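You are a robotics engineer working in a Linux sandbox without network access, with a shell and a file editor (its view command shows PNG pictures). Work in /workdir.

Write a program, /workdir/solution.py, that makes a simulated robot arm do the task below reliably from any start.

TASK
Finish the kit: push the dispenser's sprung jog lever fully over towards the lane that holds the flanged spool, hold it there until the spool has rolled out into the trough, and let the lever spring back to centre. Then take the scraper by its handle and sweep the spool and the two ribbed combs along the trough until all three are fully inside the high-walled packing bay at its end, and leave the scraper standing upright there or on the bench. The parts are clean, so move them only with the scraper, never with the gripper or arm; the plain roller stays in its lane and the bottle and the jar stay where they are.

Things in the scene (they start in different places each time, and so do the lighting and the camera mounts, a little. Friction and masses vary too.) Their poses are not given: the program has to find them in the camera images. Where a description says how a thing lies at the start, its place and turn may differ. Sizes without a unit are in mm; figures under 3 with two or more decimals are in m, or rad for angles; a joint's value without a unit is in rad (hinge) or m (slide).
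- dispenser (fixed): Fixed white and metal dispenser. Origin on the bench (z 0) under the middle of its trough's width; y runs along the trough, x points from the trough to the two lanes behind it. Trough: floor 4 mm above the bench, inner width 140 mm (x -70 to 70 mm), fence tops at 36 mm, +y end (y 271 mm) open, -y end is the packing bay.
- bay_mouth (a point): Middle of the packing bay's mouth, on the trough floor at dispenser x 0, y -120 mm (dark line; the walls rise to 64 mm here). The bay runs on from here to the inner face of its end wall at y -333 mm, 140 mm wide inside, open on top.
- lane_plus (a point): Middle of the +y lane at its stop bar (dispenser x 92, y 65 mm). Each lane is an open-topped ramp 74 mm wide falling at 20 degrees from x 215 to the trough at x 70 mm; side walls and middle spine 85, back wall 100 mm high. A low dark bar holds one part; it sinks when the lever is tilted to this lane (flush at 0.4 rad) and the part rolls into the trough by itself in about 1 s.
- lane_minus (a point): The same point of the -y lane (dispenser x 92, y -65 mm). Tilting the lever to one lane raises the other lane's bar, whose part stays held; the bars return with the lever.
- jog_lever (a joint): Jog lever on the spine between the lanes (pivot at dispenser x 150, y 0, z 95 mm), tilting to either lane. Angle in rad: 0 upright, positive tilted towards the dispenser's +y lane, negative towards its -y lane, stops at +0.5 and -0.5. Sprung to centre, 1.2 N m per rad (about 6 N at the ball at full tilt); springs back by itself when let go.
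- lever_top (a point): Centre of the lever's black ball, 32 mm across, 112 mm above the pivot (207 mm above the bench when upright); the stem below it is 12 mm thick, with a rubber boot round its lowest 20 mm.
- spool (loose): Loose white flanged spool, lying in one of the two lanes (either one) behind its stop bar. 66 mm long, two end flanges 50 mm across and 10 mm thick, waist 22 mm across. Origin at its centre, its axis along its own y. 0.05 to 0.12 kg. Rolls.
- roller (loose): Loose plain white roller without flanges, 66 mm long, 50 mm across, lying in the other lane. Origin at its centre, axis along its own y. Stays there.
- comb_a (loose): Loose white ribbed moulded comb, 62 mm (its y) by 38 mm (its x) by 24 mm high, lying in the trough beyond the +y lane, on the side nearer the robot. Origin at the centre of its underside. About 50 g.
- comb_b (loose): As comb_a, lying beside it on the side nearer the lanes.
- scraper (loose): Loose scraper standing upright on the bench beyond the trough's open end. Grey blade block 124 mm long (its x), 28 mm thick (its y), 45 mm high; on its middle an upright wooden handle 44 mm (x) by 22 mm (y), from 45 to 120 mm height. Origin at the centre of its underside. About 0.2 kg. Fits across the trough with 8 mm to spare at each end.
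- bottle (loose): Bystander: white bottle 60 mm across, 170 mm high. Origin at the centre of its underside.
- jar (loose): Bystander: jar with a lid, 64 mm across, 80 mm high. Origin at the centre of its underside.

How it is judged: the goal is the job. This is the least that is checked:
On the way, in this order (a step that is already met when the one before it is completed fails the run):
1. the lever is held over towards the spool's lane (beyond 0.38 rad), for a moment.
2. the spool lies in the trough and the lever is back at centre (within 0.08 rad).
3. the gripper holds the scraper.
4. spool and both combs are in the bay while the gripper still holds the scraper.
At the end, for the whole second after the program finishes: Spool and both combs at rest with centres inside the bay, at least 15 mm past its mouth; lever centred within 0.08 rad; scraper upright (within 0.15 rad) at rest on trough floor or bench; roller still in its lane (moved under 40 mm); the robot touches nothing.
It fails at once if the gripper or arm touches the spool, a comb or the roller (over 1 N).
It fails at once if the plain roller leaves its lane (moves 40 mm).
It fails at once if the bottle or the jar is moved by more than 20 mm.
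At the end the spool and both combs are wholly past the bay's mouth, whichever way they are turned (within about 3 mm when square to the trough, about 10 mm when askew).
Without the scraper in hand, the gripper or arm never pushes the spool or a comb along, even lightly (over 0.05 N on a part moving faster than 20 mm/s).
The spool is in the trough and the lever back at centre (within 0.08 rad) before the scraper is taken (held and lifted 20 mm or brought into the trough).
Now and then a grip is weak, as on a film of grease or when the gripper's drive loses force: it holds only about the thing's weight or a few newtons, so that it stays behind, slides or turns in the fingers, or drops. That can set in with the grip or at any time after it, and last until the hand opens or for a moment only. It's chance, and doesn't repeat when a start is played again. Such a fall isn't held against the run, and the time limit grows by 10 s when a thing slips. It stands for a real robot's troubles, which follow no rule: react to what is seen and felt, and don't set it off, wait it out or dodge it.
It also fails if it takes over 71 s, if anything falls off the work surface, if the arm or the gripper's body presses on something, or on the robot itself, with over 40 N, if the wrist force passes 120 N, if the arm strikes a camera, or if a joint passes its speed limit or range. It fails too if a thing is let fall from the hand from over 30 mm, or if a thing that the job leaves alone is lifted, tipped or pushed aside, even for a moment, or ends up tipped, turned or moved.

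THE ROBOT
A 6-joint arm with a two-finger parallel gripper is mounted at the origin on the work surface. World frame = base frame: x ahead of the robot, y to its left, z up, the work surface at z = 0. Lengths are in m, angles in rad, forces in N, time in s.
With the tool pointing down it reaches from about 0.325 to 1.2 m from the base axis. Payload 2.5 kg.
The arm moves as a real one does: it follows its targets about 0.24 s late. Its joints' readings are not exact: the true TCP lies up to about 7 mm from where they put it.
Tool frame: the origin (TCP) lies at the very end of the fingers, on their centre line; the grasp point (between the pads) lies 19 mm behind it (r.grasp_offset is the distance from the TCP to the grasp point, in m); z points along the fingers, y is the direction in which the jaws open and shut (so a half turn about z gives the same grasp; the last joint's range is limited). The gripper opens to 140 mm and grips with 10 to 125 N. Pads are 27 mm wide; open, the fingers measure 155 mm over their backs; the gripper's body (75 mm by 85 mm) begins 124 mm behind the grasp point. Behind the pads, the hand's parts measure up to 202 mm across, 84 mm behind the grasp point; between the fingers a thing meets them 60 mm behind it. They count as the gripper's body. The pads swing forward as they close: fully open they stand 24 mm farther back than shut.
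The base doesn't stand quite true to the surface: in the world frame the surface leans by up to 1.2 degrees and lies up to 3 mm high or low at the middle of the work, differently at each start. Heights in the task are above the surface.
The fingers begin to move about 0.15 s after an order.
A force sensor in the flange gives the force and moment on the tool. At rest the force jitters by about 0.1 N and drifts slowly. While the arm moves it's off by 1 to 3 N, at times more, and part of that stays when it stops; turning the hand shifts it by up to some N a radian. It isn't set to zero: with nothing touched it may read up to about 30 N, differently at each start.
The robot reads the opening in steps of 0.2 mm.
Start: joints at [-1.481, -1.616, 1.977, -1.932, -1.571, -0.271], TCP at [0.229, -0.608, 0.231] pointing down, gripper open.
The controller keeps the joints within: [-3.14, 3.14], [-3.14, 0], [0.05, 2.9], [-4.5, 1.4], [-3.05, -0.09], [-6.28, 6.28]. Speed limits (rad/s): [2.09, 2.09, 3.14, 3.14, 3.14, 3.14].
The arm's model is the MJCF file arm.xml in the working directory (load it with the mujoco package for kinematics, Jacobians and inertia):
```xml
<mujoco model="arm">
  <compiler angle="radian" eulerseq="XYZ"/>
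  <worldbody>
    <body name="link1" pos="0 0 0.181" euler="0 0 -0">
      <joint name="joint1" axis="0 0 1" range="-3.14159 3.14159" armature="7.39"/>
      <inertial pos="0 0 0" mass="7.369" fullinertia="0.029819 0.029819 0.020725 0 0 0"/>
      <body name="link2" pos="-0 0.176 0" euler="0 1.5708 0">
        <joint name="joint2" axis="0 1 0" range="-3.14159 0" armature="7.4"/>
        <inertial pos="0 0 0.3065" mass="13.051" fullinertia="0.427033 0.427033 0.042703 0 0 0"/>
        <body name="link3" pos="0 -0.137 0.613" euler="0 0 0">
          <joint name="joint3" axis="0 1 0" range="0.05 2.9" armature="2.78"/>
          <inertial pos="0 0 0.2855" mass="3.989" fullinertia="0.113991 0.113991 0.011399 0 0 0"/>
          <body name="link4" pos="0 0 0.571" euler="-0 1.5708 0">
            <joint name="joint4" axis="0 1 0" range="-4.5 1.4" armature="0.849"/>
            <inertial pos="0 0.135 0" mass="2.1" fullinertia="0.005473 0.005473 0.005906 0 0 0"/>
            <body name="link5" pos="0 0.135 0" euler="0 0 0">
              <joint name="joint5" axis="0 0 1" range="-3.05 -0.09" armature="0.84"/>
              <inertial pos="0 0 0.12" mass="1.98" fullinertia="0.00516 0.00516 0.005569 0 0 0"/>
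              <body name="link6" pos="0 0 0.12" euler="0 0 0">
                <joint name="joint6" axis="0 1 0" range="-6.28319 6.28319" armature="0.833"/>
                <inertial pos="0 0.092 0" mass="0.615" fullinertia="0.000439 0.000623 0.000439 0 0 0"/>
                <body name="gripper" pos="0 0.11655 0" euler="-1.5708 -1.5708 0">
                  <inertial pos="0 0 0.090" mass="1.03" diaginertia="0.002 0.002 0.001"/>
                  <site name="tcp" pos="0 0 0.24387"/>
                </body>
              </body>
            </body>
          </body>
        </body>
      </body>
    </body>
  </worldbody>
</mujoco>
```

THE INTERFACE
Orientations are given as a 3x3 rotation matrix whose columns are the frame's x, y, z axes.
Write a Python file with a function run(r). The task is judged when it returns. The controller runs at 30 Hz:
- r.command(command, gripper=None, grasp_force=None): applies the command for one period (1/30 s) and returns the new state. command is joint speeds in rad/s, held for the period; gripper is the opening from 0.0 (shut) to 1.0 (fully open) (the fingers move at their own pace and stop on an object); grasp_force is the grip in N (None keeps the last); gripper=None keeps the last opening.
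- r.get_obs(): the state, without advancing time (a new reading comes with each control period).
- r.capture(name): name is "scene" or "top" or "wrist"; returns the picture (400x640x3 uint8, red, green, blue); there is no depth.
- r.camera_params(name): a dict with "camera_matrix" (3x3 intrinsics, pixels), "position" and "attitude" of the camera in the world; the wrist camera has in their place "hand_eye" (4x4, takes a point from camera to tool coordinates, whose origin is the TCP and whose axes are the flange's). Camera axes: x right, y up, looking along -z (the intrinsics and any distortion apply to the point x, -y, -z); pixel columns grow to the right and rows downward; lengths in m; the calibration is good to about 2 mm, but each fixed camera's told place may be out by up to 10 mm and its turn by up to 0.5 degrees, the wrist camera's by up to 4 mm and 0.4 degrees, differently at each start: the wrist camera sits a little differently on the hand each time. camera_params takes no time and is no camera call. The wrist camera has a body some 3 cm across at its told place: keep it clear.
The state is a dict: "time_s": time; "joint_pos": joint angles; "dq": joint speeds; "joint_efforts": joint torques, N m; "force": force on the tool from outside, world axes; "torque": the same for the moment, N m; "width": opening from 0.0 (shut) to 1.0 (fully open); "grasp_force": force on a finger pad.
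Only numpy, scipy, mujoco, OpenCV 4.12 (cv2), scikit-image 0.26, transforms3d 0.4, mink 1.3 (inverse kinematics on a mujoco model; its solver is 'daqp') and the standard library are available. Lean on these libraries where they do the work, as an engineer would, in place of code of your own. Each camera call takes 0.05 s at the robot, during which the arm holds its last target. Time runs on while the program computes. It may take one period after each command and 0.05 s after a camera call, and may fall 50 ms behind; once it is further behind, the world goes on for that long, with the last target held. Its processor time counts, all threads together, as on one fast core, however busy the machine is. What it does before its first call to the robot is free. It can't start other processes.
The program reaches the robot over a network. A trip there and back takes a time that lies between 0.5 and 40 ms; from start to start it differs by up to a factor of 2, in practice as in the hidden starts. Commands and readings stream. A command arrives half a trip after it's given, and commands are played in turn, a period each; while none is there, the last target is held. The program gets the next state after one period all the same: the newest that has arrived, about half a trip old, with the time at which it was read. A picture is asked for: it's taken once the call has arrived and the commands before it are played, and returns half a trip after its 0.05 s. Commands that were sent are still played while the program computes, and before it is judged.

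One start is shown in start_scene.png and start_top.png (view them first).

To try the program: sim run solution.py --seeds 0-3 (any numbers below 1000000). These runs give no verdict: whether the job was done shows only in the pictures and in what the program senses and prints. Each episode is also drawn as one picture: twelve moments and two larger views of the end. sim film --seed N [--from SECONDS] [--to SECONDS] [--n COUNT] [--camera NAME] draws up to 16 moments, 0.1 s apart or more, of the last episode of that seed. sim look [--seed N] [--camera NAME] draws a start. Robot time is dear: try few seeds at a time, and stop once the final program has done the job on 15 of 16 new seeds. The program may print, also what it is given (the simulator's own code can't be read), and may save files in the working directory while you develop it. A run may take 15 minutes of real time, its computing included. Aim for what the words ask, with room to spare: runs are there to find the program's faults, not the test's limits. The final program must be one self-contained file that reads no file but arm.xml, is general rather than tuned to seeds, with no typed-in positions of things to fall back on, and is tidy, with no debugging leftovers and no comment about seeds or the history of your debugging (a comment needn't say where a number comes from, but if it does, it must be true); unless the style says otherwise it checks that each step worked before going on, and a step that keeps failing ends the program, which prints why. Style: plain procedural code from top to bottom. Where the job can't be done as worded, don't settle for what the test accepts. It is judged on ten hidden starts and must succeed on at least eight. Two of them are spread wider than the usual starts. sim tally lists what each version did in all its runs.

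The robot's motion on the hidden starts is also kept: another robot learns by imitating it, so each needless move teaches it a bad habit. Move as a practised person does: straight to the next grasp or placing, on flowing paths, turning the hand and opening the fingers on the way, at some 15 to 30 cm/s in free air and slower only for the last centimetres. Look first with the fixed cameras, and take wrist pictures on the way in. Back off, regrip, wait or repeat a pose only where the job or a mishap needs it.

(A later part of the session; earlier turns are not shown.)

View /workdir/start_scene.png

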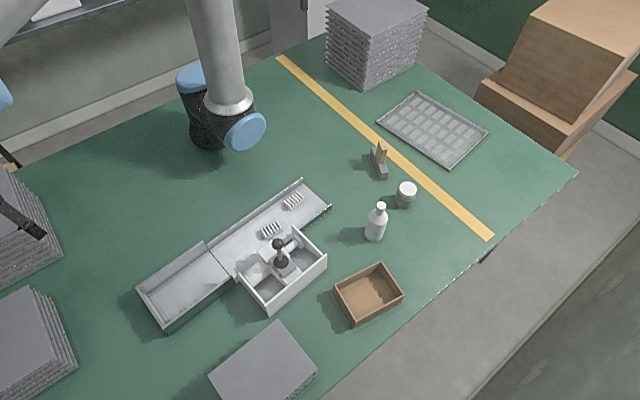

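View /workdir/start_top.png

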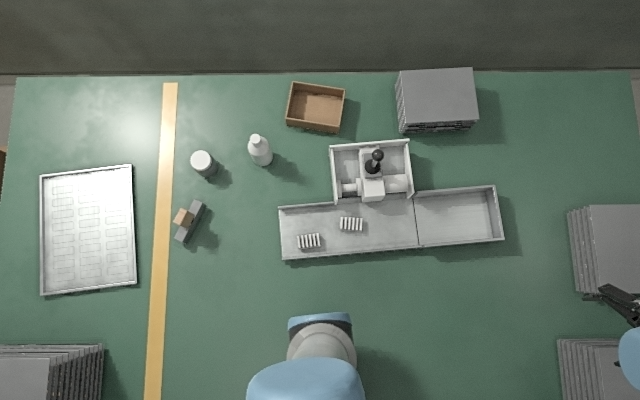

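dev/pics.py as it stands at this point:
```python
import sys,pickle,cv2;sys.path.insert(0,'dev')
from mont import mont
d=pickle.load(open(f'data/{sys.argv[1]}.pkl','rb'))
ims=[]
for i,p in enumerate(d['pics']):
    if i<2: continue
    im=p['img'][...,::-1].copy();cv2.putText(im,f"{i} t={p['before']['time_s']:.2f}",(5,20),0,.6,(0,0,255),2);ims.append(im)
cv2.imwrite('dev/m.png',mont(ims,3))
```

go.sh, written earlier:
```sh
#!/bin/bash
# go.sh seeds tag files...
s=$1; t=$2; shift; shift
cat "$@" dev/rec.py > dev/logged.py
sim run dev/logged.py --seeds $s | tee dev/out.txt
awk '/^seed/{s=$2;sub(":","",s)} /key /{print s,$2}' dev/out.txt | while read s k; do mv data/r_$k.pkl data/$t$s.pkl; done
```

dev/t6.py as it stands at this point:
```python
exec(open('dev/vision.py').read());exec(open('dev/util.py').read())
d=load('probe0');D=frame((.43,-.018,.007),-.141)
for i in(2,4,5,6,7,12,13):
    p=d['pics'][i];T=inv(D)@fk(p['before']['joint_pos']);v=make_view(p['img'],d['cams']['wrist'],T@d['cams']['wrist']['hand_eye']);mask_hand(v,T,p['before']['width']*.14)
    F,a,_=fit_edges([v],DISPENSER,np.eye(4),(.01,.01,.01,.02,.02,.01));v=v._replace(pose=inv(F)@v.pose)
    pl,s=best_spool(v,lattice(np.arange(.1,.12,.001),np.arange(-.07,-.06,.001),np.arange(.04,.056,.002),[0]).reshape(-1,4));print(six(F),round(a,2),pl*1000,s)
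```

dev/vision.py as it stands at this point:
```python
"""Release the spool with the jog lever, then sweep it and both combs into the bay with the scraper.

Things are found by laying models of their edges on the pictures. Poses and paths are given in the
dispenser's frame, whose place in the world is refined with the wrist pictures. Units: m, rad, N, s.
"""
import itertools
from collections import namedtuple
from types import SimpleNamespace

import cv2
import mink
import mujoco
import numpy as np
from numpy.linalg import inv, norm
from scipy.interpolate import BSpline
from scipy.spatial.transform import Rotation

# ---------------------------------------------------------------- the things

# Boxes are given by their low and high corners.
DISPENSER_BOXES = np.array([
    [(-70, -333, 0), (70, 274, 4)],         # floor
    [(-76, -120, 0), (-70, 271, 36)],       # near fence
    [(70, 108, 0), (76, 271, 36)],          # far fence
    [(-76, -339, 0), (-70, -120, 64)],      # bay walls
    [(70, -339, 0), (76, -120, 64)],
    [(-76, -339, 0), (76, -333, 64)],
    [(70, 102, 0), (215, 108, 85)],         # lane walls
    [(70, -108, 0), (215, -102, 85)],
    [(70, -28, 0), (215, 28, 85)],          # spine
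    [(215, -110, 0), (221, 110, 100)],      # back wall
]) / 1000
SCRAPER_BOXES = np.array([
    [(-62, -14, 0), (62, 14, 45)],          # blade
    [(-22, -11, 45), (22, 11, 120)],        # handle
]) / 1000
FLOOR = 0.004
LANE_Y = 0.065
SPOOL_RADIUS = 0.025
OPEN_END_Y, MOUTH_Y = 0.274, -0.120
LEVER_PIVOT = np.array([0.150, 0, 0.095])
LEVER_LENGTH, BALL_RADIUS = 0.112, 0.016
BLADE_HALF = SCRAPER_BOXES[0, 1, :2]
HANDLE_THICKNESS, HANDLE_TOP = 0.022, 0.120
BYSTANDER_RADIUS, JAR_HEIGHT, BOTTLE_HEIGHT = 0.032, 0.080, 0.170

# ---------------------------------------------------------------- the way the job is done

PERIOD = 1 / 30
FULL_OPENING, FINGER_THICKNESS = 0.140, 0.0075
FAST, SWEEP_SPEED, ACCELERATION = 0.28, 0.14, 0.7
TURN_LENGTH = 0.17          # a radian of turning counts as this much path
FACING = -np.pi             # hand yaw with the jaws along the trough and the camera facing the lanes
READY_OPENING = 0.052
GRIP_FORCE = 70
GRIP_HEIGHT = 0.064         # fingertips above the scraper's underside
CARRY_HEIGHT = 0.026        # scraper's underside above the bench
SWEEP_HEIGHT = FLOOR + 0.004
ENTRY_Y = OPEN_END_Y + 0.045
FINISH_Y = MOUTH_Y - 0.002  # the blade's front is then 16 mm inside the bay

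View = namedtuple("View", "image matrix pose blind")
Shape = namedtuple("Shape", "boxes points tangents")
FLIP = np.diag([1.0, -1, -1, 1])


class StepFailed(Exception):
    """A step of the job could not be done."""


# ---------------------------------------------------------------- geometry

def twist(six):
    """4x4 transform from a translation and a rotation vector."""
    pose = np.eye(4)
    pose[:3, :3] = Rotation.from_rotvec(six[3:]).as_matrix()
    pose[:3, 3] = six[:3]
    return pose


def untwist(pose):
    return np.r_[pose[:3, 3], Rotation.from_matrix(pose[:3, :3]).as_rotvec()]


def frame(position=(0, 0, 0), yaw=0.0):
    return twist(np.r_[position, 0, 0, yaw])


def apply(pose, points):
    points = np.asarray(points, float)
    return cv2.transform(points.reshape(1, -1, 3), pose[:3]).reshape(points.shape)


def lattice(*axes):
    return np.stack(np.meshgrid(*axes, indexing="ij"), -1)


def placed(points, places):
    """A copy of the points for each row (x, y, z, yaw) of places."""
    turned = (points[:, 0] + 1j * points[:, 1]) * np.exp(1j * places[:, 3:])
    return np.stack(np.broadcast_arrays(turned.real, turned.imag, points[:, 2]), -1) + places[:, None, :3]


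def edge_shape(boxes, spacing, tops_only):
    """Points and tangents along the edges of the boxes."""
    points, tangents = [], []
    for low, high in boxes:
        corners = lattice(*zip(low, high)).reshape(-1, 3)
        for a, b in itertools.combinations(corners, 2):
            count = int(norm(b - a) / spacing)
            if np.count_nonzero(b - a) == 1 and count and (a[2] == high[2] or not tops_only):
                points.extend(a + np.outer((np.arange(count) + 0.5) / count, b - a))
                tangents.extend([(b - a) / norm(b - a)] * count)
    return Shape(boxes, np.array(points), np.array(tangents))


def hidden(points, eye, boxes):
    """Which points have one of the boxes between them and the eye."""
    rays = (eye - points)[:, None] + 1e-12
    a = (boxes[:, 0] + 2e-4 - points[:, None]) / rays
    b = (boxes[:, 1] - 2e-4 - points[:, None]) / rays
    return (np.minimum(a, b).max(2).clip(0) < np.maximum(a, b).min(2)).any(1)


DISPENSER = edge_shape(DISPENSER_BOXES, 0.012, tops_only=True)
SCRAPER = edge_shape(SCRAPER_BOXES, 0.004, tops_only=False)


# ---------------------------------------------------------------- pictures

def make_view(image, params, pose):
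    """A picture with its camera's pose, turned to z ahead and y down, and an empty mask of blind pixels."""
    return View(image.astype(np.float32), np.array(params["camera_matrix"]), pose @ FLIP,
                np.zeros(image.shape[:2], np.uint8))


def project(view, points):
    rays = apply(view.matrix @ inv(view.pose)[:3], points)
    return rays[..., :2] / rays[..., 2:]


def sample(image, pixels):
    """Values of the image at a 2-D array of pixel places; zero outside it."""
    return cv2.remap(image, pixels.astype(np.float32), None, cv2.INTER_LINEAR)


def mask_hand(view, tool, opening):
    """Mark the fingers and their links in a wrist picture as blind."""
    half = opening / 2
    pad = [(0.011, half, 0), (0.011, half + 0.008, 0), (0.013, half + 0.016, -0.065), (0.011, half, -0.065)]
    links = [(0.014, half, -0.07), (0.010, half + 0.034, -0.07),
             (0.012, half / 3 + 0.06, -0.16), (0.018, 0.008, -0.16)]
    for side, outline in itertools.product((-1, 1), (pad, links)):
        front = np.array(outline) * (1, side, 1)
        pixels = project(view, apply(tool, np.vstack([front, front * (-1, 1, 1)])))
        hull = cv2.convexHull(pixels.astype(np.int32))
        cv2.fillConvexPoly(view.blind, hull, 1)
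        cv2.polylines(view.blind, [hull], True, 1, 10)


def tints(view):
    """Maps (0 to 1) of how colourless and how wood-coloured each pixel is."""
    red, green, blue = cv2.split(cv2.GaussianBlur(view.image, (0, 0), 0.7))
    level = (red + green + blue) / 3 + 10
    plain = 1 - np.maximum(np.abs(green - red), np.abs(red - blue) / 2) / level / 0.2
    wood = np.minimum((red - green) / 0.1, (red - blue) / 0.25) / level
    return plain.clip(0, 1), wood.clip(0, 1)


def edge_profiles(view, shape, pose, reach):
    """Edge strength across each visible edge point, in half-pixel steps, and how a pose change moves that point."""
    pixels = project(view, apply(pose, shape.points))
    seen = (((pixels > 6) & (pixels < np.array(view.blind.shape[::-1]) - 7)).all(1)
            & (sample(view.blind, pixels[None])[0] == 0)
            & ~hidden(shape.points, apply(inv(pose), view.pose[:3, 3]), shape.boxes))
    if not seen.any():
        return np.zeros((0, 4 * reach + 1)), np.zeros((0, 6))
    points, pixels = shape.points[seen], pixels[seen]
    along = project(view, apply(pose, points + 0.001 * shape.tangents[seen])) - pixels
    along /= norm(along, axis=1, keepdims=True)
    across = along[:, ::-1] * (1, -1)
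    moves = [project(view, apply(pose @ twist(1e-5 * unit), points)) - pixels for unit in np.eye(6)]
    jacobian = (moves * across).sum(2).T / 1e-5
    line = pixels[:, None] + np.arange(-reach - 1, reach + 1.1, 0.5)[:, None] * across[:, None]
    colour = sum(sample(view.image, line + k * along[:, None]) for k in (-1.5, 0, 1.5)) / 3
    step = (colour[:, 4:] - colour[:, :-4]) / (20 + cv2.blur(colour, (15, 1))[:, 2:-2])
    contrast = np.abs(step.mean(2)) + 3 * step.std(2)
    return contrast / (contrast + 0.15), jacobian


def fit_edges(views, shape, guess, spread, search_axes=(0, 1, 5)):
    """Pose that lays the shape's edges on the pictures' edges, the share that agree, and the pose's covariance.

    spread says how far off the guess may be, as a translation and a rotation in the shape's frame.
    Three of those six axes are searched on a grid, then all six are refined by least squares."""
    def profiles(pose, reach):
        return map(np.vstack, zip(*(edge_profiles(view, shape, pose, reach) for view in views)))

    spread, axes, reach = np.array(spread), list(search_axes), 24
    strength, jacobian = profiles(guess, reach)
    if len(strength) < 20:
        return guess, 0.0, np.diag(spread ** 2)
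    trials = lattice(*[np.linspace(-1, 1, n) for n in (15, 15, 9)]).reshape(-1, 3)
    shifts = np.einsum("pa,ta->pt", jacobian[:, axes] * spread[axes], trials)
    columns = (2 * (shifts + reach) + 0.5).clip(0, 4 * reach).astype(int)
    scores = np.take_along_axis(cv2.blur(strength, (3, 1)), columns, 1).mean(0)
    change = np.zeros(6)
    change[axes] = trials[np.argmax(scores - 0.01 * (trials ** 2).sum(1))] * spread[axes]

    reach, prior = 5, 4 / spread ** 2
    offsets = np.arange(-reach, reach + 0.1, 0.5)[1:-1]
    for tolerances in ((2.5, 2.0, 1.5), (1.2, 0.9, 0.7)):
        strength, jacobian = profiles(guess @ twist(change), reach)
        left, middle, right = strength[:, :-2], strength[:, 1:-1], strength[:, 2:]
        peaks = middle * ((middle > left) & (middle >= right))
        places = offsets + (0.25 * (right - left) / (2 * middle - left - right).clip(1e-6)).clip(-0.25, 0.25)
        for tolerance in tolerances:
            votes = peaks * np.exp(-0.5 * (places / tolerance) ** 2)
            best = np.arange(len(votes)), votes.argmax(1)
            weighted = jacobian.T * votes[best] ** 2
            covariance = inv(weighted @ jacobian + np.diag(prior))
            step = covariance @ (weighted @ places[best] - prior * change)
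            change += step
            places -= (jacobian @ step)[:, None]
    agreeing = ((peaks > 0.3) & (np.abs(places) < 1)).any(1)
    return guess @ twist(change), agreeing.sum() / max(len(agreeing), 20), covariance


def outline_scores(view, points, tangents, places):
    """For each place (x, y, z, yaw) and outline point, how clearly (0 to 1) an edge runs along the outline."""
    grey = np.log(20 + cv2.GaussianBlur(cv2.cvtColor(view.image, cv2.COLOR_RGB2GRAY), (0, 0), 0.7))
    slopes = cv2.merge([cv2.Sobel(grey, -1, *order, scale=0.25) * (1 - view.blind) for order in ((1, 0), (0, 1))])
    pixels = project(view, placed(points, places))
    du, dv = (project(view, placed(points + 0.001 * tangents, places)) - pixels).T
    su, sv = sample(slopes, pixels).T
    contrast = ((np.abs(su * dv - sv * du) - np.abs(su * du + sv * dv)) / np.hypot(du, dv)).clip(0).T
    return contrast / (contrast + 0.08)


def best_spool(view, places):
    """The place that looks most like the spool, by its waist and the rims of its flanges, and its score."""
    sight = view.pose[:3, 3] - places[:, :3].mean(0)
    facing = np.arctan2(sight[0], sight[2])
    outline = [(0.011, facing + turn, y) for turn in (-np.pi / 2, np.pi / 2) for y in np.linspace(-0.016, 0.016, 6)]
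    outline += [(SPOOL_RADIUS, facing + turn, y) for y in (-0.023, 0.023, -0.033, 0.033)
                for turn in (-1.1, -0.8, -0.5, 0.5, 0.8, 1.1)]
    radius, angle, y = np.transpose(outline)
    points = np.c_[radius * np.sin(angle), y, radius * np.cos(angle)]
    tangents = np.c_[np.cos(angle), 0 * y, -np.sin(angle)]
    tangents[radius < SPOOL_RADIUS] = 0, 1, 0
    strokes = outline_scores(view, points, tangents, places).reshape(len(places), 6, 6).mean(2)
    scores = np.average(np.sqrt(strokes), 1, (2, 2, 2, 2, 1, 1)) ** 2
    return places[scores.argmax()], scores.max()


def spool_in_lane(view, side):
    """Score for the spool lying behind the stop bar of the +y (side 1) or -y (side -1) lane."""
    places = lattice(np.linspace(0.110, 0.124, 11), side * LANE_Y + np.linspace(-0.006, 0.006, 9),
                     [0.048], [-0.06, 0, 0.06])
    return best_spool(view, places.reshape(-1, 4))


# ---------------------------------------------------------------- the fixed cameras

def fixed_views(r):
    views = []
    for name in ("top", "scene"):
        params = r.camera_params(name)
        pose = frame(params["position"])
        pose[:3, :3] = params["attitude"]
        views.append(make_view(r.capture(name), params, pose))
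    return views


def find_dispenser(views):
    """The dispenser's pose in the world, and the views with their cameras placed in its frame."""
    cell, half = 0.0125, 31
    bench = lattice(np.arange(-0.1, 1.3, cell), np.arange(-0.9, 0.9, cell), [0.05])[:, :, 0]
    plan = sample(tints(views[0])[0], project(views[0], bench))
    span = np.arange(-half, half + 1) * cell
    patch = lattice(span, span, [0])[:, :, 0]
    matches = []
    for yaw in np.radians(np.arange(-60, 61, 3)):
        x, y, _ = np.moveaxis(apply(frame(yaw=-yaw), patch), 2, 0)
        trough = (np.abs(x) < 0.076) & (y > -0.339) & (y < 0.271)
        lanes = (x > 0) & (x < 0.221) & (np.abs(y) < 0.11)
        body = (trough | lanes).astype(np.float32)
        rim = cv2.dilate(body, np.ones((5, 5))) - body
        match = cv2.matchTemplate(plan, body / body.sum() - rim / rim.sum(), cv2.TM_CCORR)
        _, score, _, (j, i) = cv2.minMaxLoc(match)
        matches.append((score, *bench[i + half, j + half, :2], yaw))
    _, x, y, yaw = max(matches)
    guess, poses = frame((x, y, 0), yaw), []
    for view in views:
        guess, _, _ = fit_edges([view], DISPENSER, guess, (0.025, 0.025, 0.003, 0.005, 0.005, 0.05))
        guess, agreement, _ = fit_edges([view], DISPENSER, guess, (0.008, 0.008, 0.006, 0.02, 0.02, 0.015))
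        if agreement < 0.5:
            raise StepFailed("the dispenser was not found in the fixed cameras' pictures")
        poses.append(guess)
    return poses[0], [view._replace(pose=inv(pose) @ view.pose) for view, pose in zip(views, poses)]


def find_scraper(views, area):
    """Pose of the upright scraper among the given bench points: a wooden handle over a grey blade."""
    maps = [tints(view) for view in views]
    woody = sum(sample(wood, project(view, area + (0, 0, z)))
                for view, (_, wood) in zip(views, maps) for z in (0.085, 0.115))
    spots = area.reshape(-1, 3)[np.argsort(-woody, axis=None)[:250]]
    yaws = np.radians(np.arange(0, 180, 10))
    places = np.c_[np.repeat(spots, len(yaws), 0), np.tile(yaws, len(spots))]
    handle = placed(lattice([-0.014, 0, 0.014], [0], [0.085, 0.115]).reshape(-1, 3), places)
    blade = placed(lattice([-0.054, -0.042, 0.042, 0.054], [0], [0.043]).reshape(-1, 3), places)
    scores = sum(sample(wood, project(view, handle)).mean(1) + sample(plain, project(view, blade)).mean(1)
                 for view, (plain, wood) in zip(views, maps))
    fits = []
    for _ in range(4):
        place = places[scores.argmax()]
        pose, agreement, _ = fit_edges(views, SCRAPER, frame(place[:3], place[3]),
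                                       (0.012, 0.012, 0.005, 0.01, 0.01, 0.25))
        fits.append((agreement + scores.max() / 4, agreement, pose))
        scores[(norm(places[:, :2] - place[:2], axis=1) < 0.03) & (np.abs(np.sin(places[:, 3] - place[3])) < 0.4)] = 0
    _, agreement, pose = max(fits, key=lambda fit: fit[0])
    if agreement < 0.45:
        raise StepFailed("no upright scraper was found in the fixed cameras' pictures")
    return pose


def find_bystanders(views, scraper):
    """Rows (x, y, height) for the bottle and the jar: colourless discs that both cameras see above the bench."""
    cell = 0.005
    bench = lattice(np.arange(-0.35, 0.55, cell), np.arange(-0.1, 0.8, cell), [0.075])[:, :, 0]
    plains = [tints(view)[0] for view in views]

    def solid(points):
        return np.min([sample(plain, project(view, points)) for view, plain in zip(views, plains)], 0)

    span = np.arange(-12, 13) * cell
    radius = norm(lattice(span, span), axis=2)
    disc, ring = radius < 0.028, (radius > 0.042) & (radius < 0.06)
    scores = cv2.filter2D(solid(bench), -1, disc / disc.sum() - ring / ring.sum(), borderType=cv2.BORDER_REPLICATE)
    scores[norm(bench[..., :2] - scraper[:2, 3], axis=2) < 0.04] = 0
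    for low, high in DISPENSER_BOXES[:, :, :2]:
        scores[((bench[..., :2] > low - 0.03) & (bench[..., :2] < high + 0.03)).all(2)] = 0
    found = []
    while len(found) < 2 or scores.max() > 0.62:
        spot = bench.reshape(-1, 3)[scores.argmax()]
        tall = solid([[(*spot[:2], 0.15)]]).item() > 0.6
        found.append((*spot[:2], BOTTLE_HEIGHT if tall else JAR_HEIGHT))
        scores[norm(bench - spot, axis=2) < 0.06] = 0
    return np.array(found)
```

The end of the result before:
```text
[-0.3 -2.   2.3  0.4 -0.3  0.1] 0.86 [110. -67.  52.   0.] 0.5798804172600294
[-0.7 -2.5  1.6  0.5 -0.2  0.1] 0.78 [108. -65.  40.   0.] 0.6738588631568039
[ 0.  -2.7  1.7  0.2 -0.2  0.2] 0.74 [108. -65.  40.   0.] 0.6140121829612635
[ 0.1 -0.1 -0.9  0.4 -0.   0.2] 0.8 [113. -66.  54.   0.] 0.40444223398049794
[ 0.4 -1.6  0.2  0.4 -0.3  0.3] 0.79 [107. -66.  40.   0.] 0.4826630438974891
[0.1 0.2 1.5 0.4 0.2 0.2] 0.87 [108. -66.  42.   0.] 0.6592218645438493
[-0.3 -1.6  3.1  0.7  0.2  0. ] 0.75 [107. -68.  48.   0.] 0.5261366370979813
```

```bash
cd /workdir; sed -i 's/np.linspace(0.110, 0.124, 11)/np.linspace(0.104, 0.112, 9)/; s/\[0.048\], \[-0.06/[0.045], [-0.06/' dev/vision.py; dev/go.sh 0 a dev/vision.py dev/task.py; python dev/pics.py a0
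cat > dev/tr.py <<'E'
exec(open('dev/vision.py').read());exec(open('dev/util.py').read())
d=load(sys.argv[1]);a,b,k=map(float,sys.argv[2:5])
f0=d['log'][0][2]['force']
for i,(c,g,o,(p,W)) in enumerate(d['log']):
    if a<=o['time_s']<=b and i%k==0:
        T=inv(W)@fk(o['joint_pos']);print(f"{o['time_s']:.2f}",p[:3]*1000,f"{p[3]:.2f}",T[:3,3]*1000,'F',(o['force']-f0)@W[:3,:3],f"w {o['width']*140:.1f} g {o['grasp_force']:.1f}")
E
python dev/tr.py a0 3.5 30 4
```

View /workdir/dev/m.png

```text
seed 0: ran (19.1 s, 0.85 s of it while the program computed)
  peaks (forces smoothed over 0.04 s; joint_speed as a share of its limit): {'wrist_N': 1.48, 'joint_speed': 0.46}
  printed:
      lanes [(112, 0.23), (107, 0.66)]
      lanes [(112, 0.29), (112, 0.47)]
    t=2.68 look 0.77 [ 1.4 -3.5  3.5  0.3 -6.1  9.2] hand [   35.  -141.   226. -2578.]
      lanes [(104, 0.0), (108, 0.45)]
    t=5.48 look 0.84 [ 1.1 -0.8  0.1  0.6  1.4  5.6] hand [  150.   -37.   174. -3142.]
      lever [-0.01  0.  ] 0.74 0.39
      spool (array([ 0.06 , -0.065,  0.029,  0.   ]), np.float64(0.17863645390512126)) (array([ 0.108, -0.065,  0.045,  0.   ]), np.float64(0.6109001910994153))
    t=5.81 look 0.84 [ 0.2 -0.2 -0.   0.8  0.2  3. ] hand [  150.   -39.   173. -3142.]
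      lever [-0.01  0.  ] 0.75 0.37
      spool (array([ 0.064, -0.065,  0.029,  0.   ]), np.float64(0.17504866027984534)) (array([ 0.108, -0.064,  0.045,  0.   ]), np.float64(0.6273389629635653))
    t=6.19 look 0.79 [ 0.1 -0.2  0.   0.4 -0.   1.8] hand [  150.   -40.   172. -3142.]
      lever [-0.01  0.  ] 0.74 0.34
      spool (array([ 0.066, -0.061,  0.029, -0.12 ]), np.float64(0.18405752330425598)) (array([ 0.108, -0.065,  0.045,  0.   ]), np.float64(0.6296331595621655))
    t=6.53 look 0.81 [ 0.1 -0.1 -0.   0.9 -0.4  1.7] hand [  150.   -40.   172. -3142.]
      lever [-0.01  0.  ] 0.77 0.34
      spool (array([ 0.066, -0.061,  0.029, -0.12 ]), np.float64(0.17624761806919503)) (array([ 0.108, -0.064,  0.045,  0.   ]), np.float64(0.6288884709363808))
    t=6.85 look 0.81 [ 0.1 -0.   0.   0.8 -0.2  1.4] hand [  150.   -40.   172. -3142.]
      lever [-0.01  0.  ] 0.77 0.34
      spool (array([ 0.066, -0.061,  0.029, -0.12 ]), np.float64(0.18799279617042938)) (array([ 0.108, -0.064,  0.045,  0.   ]), np.float64(0.6518795488858584))
    t=10.14 look 0.81 [-0.   0.1 -0.   0.3 -0.6  1.2] hand [  150.   -37.   174. -3142.]
      lever [-0.01  0.  ] 0.75 0.36
      spool (array([ 0.06 , -0.065,  0.029,  0.   ]), np.float64(0.16959997505229688)) (array([ 0.108, -0.064,  0.045,  0.   ]), np.float64(0.6073188971458825))
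    t=10.47 look 0.78 [-0.  -0.1  0.1 -0.1 -0.2  1.1] hand [  150.   -40.   173. -3142.]
      lever [-0.01  0.  ] 0.76 0.35
      spool (array([ 0.066, -0.061,  0.029, -0.12 ]), np.float64(0.16885316914168225)) (array([ 0.108, -0.064,  0.045,  0.   ]), np.float64(0.6314267645501066))
    t=10.80 look 0.80 [ 0.  -0.   0.   0.7 -0.4  0.9] hand [  150.   -40.   172. -3142.]
      lever [-0.01  0.  ] 0.77 0.34
      spool (array([ 0.066, -0.061,  0.029, -0.12 ]), np.float64(0.17998847952703073)) (array([ 0.108, -0.064,  0.045,  0.   ]), np.float64(0.638094416021322))
    t=11.12 look 0.83 [ 0.  -0.1 -0.   0.8 -0.3  1. ] hand [  150.   -40.   172. -3142.]
      lever [-0.01  0.  ] 0.77 0.34
      spool (array([ 0.066, -0.061,  0.029, -0.12 ]), np.float64(0.1927773869962674)) (array([ 0.108, -0.065,  0.045,  0.   ]), np.float64(0.6270811345600259))
    t=11.46 look 0.83 [-0.1 -0.1  0.2  0.1 -0.2  0.9] hand [  150.   -40.   172. -3142.]
      lever [-0.01  0.  ] 0.77 0.34
      spool (array([ 0.066, -0.061,  0.029, -0.12 ]), np.float64(0.19171578248271232)) (array([ 0.108, -0.064,  0.045,  0.   ]), np.float64(0.6359909382378057))
    t=14.75 look 0.86 [-0.2  0.1  0.  -0.1 -0.3  0.7] hand [  150.   -37.   174. -3142.]
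      lever [-0.01  0.  ] 0.75 0.35
      spool (array([ 0.06 , -0.065,  0.029,  0.   ]), np.float64(0.17631355562295084)) (array([ 0.108, -0.064,  0.045,  0.   ]), np.float64(0.6148856684018312))
    t=15.17 look 0.84 [-0.1 -0.1  0.1  0.  -0.2  0.8] hand [  150.   -40.   173. -3142.]
      lever [-0.01  0.  ] 0.76 0.36
      spool (array([ 0.066, -0.061,  0.029, -0.12 ]), np.float64(0.1805941374170476)) (array([ 0.108, -0.065,  0.045,  0.   ]), np.float64(0.63577631908898))
    t=15.58 look 0.84 [-0.1 -0.1  0.1  0.2 -0.3  0.6] hand [  150.   -40.   172. -3142.]
      lever [-0.01  0.  ] 0.76 0.34
      spool (array([ 0.066, -0.061,  0.029, -0.12 ]), np.float64(0.1745837290476188)) (array([ 0.108, -0.065,  0.045,  0.   ]), np.float64(0.635569389935622))
    t=15.97 look 0.82 [-0.1 -0.1  0.1  0.1 -0.2  0.4] hand [  150.   -40.   172. -3142.]
      lever [-0.01  0.  ] 0.77 0.34
      spool (array([ 0.066, -0.061,  0.029, -0.12 ]), np.float64(0.1829606947779033)) (array([ 0.108, -0.065,  0.045,  0.   ]), np.float64(0.6292682037932561))
    t=16.29 look 0.84 [ 0.1 -0.  -0.1  0.4 -0.4  0.2] hand [  150.   -40.   172. -3142.]
      lever [-0.01  0.  ] 0.76 0.34
      spool (array([ 0.066, -0.061,  0.029, -0.12 ]), np.float64(0.18029960068086806)) (array([ 0.108, -0.065,  0.045,  0.   ]), np.float64(0.6353423081790951))
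    Stopped: the lever did not let the spool roll into the trough.
    key 5caa10
seed 0 drawn, picture: /workdir/pics/film_14_0.png
1 run
3.58 [139.5  56.5 199.8] -3.14 [110.3  37.2 213.7] F [ 4.8 -9.2  0. ] w 140.1 g 0.0
3.72 [149.   53.2 194.3] -3.14 [126.2  47.9 206.5] F [ 5.  -9.6 -0.7] w 140.1 g 0.0
3.85 [150.   40.  192.5] -3.14 [138.8  50.9 199.8] F [ 5.8 -9.3  0.1] w 140.1 g 0.0
3.98 [150.   23.9 191.2] -3.14 [145.5  45.2 195.5] F [ 4.6 -8.7  0.4] w 140.1 g 0.0
4.12 [150.   10.5 190.2] -3.14 [148.4  33.8 192.9] F [  6.1 -10.3  -0.1] w 140.1 g 0.0
4.25 [150.   -2.  188.3] -3.14 [149.5  20.8 191.3] F [  5.9 -10.3   0.6] w 140.1 g 0.0
4.38 [150.  -12.3 185.4] -3.14 [150.    8.  189.6] F [ 3.6 -9.4 -0.5] w 140.1 g 0.0
4.52 [150.  -20.1 182.8] -3.14 [150.1  -3.4 187.3] F [ 5.  -9.9 -0.4] w 140.1 g 0.0
4.65 [150.  -25.3 180.8] -3.14 [150.1 -12.8 184.8] F [ 5.3 -9.9 -0.7] w 140.1 g 0.0
4.78 [150.  -28.5 179. ] -3.14 [150.1 -19.9 182.5] F [  4.7 -10.3  -0.6] w 140.1 g 0.0
4.92 [150.  -31.3 177.4] -3.14 [150.  -24.9 180.5] F [ 5.4 -9.4 -0.1] w 140.1 g 0.0
5.05 [150.  -33.8 176. ] -3.14 [150.  -28.6 178.8] F [ 5.1 -9.8 -0.1] w 140.1 g 0.0
5.18 [150.  -36.1 174.6] -3.14 [150.  -31.5 177.2] F [  4.6 -10.7  -0.1] w 140.1 g 0.0
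5.32 [150.  -38.4 173.2] -3.14 [150.  -34.1 175.7] F [ 5.4 -9.6 -1. ] w 140.1 g 0.0
5.52 [150.  -39.7 172.4] -3.14 [149.9 -37.5 173.7] F [  4.9 -10.3   0.1] w 140.1 g 0.0
5.65 [150.  -39.7 172.4] -3.14 [149.7 -38.5 173. ] F [ 4.6 -9.6 -0.1] w 140.1 g 0.0
5.90 [150.  -39.7 172.4] -3.14 [149.9 -39.4 172.6] F [ 5.2 -9.7 -0.1] w 140.1 g 0.0
6.03 [150.  -39.7 172.4] -3.14 [149.8 -39.5 172.5] F [ 5.3 -9.4 -0.4] w 140.1 g 0.0
6.22 [150.  -39.7 172.4] -3.14 [149.9 -39.6 172.5] F [ 5.2 -9.6 -0.7] w 140.1 g 0.0
6.36 [150.  -39.7 172.4] -3.14 [149.9 -39.7 172.5] F [ 5.4 -9.3 -0.6] w 140.1 g 0.0
6.56 [150.  -39.7 172.4] -3.14 [150.  -39.7 172.4] F [ 5.3 -9.6 -0.6] w 140.1 g 0.0
6.69 [150.  -39.7 172.4] -3.14 [150.  -39.7 172.4] F [ 5.3 -9.2 -0.4] w 140.1 g 0.0
6.88 [150.  -39.7 172.4] -3.14 [150.  -39.7 172.4] F [ 5.1 -9.2 -0.5] w 140.1 g 0.0
7.02 [150.  -39.7 172.4] -3.14 [150.  -39.7 172.4] F [ 5.  -9.2 -0.5] w 140.1 g 0.0
7.15 [150.  -39.  172.7] -3.14 [150.  -39.7 172.4] F [ 4.9 -9.2 -0.5] w 140.1 g 0.0
7.28 [150.  -29.4 176.4] -3.14 [150.  -38.9 172.7] F [ 5.5 -9.8 -0.7] w 140.1 g 0.0
7.42 [150.  -16.6 180.3] -3.14 [150.  -33.7 174.7] F [  4.3 -10.5  -0.4] w 140.1 g 0.0
7.55 [150.   -3.6 183.3] -3.14 [150.1 -24.4 177.7] F [ 5.6 -9.3 -0.5] w 140.1 g 0.0
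7.68 [150.    9.5 185.4] -3.14 [150.1 -12.8 180.8] F [  4.1 -10.1   0. ] w 140.1 g 0.0
7.82 [150.   22.8 186.7] -3.14 [150.2  -0.3 183.4] F [ 5.4 -9.8 -0.3] w 140.1 g 0.0
7.95 [150.   36.1 187.3] -3.14 [150.2  12.7 185.3] F [ 4.3 -9.8  0.3] w 140.1 g 0.0
8.08 [150.   49.5 187.3] -3.14 [150.2  25.9 186.5] F [ 5.2 -9.1  0.1] w 140.1 g 0.0
8.22 [150.   56.3 187. ] -3.14 [150.2  38.9 187. ] F [ 4.1 -9.3  0.3] w 140.1 g 0.0
8.35 [150.   55.  191.6] -3.14 [150.1  48.6 187.2] F [  4.6 -10.6   0.2] w 140.1 g 0.0
8.48 [150.   43.1 193.1] -3.14 [150.   52.2 189.2] F [ 5.3 -9.4  0.1] w 140.1 g 0.0
8.62 [150.   25.9 191.3] -3.14 [150.1  47.2 191.4] F [  5.3 -10.3  -0.7] w 140.1 g 0.0
8.75 [150.   12.4 190.4] -3.14 [150.2  35.8 191.5] F [ 6.1 -8.7 -0.2] w 140.1 g 0.0
8.88 [150.   -0.3 188.6] -3.14 [150.2  22.7 190.9] F [ 4.8 -9.3 -0.8] w 140.1 g 0.0
9.02 [150.  -11.  185.8] -3.14 [150.2   9.8 189.6] F [  4.3 -10.1   0. ] w 140.1 g 0.0
9.15 [150.  -19.1 183.2] -3.14 [150.2  -1.9 187.5] F [ 5.6 -9.3  0.3] w 140.1 g 0.0
9.28 [150.  -24.7 181. ] -3.14 [150.1 -11.7 185.1] F [ 5.4 -9.9  0.3] w 140.1 g 0.0
9.42 [150.  -28.1 179.2] -3.14 [150.1 -19.1 182.8] F [  4.9 -10.3  -0.1] w 140.1 g 0.0
9.55 [150.  -30.9 177.6] -3.14 [150.  -24.3 180.8] F [ 5.2 -9.8 -0.5] w 140.1 g 0.0
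9.68 [150.  -33.4 176.2] -3.14 [150.  -28.1 179. ] F [  5.3 -10.4   0.1] w 140.1 g 0.0
9.82 [150.  -35.8 174.8] -3.14 [150.  -31.1 177.4] F [ 5.5 -9.7 -0. ] w 140.1 g 0.0
9.95 [150.  -38.1 173.4] -3.14 [150.  -33.8 175.9] F [ 4.9 -9.8  0.4] w 140.1 g 0.0
10.08 [150.  -39.7 172.4] -3.14 [150.  -36.2 174.5] F [ 5.  -8.9 -0.1] w 140.1 g 0.0
10.28 [150.  -39.7 172.4] -3.14 [150.  -38.7 173. ] F [  5.2 -10.3  -0.1] w 140.1 g 0.0
10.41 [150.  -39.7 172.4] -3.14 [150.  -39.3 172.7] F [ 5.  -9.6  0.1] w 140.1 g 0.0
10.61 [150.  -39.7 172.4] -3.14 [150.  -39.7 172.5] F [ 5.2 -9.6 -0.1] w 140.1 g 0.0
10.74 [150.  -39.7 172.4] -3.14 [150.  -39.7 172.4] F [ 5.3 -9.6  0.1] w 140.1 g 0.0
10.93 [150.  -39.7 172.4] -3.14 [150.  -39.7 172.4] F [ 5.3 -9.5  0. ] w 140.1 g 0.0
11.07 [150.  -39.7 172.4] -3.14 [150.  -39.7 172.4] F [ 5.2 -9.3  0.1] w 140.1 g 0.0
11.26 [150.  -39.7 172.4] -3.14 [150.  -39.7 172.4] F [ 5.1 -9.7  0.1] w 140.1 g 0.0
11.39 [150.  -39.7 172.4] -3.14 [150.  -39.7 172.4] F [ 5.1 -9.5  0.2] w 140.1 g 0.0
11.59 [150.  -39.7 172.4] -3.14 [150.  -39.7 172.4] F [ 5.1 -9.4  0.3] w 140.1 g 0.0
11.72 [150.  -39.7 172.4] -3.14 [150.  -39.7 172.4] F [ 5.  -9.4  0.1] w 140.1 g 0.0
11.86 [150.  -32.5 175.3] -3.14 [150.  -39.4 172.6] F [ 5.  -9.9 -0. ] w 140.1 g 0.0
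11.99 [150.  -19.8 179.4] -3.14 [150.  -35.5 174. ] F [  5.3 -10.4  -0.7] w 140.1 g 0.0
12.12 [150.   -6.9 182.6] -3.14 [150.1 -27.  176.9] F [  5.9 -10.5  -0.5] w 140.1 g 0.0
12.26 [150.    6.2 184.9] -3.14 [150.1 -15.8 180.1] F [ 4.2 -8.7 -0.3] w 140.1 g 0.0
12.39 [150.   19.5 186.5] -3.14 [150.2  -3.5 182.8] F [ 4.  -9.8 -1. ] w 140.1 g 0.0
12.53 [150.   32.8 187.2] -3.14 [150.2   9.4 184.9] F [ 4.5 -8.9 -0.3] w 140.1 g 0.0
12.66 [150.   46.1 187.3] -3.14 [150.2  22.6 186.3] F [  5.6 -10.4   0.1] w 140.1 g 0.0
12.79 [150.   55.8 187. ] -3.14 [150.2  35.8 186.9] F [ 4.7 -9.2 -0.6] w 140.1 g 0.0
12.93 [150.   56.1 189.9] -3.14 [150.1  46.7 187. ] F [  5.5 -10.2  -0.6] w 140.1 g 0.0
13.06 [150.   47.3 193.6] -3.14 [150.   52.  188.5] F [ 5.5 -9.1 -0.1] w 140.1 g 0.0
13.19 [150.   29.6 191.6] -3.14 [150.1  49.3 191.1] F [ 5.2 -8.5  0.5] w 140.1 g 0.0
13.32 [150.   15.7 190.6] -3.14 [150.1  38.9 191.6] F [  5.  -10.    0.1] w 140.1 g 0.0
13.46 [150.    2.7 189.1] -3.14 [150.2  26.  191.1] F [ 4.5 -9.   0.8] w 140.1 g 0.0
13.59 [150.   -8.6 186.6] -3.14 [150.2  12.9 190. ] F [ 5.7 -9.8 -0.7] w 140.1 g 0.0
13.72 [150.  -17.3 183.8] -3.14 [150.2   0.8 188.1] F [ 4.6 -9.2 -0.5] w 140.1 g 0.0
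13.86 [150.  -23.6 181.5] -3.14 [150.1  -9.4 185.7] F [ 4.3 -9.5  0.4] w 140.1 g 0.0
13.99 [150.  -27.3 179.6] -3.14 [150.1 -17.4 183.4] F [ 4.2 -9.4  1.1] w 140.1 g 0.0
14.12 [150.  -30.2 178. ] -3.14 [150.1 -23.2 181.3] F [ 4.9 -9.2 -0. ] w 140.1 g 0.0
14.26 [150.  -32.8 176.5] -3.14 [150.  -27.2 179.4] F [ 4.8 -9.7 -0.4] w 140.1 g 0.0
14.39 [150.  -35.2 175.1] -3.14 [150.  -30.4 177.8] F [  5.1 -10.   -0.1] w 140.1 g 0.0
14.53 [150.  -37.6 173.7] -3.14 [150.  -33.2 176.3] F [ 5.  -9.6  0.4] w 140.1 g 0.0
14.66 [150.  -39.6 172.5] -3.14 [150.  -35.7 174.8] F [ 4.9 -9.7 -0.7] w 140.1 g 0.0
14.94 [150.  -39.7 172.4] -3.14 [150.  -39.  172.8] F [  5.2 -10.   -0.3] w 140.1 g 0.0
15.07 [150.  -39.7 172.4] -3.14 [150.  -39.5 172.6] F [ 5.  -9.7  0.1] w 140.1 g 0.0
15.35 [150.  -39.7 172.4] -3.14 [150.  -39.7 172.4] F [  5.  -10.    0.2] w 140.1 g 0.0
15.48 [150.  -39.7 172.4] -3.14 [150.  -39.7 172.4] F [ 4.7 -9.8  0.1] w 140.1 g 0.0
15.74 [150.  -39.7 172.4] -3.14 [150.  -39.7 172.4] F [ 5.  -9.9  0. ] w 140.1 g 0.0
15.88 [150.  -39.7 172.4] -3.14 [150.  -39.7 172.4] F [ 4.9 -9.9  0.2] w 140.1 g 0.0
16.07 [150.  -39.7 172.4] -3.14 [150.  -39.8 172.4] F [ 5.1 -9.9 -0.2] w 140.1 g 0.0
16.20 [150.  -39.7 172.4] -3.14 [150.  -39.7 172.4] F [ 5.  -9.9 -0.1] w 140.1 g 0.0
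16.44 [150.  -39.7 172.4] -3.14 [150.  -39.7 172.4] F [ 4.8 -9.9 -0.1] w 140.1 g 0.0
16.57 [150.  -39.7 172.4] -3.14 [150.  -39.7 172.4] F [ 4.8 -9.7 -0. ] w 140.1 g 0.0
16.71 [150.  -35.4 174.2] -3.14 [150.  -39.6 172.5] F [ 4.9 -9.7 -0. ] w 140.1 g 0.0
16.84 [150.  -23.  178.5] -3.14 [150.  -37.  173.5] F [  5.7 -10.1  -0.2] w 140.1 g 0.0
16.98 [150.  -10.1 181.9] -3.14 [150.  -29.4 176.1] F [  4.5 -10.5  -0.3] w 140.1 g 0.0
17.11 [150.    2.9 184.4] -3.14 [150.1 -18.8 179.3] F [ 5.  -9.8  1.3] w 140.1 g 0.0
17.24 [150.   16.2 186.2] -3.14 [150.2  -6.6 182.2] F [  5.  -10.9  -0.1] w 140.1 g 0.0
17.38 [150.   29.5 187.1] -3.14 [150.2   6.2 184.5] F [  5.  -10.6  -1.1] w 140.1 g 0.0
17.51 [150.   42.8 187.4] -3.14 [150.2  19.3 186. ] F [  5.2 -10.3  -1.6] w 140.1 g 0.0
17.64 [150.   54.4 187.1] -3.14 [150.2  32.5 186.8] F [ 5.8 -9.3 -1.2] w 140.1 g 0.0
```

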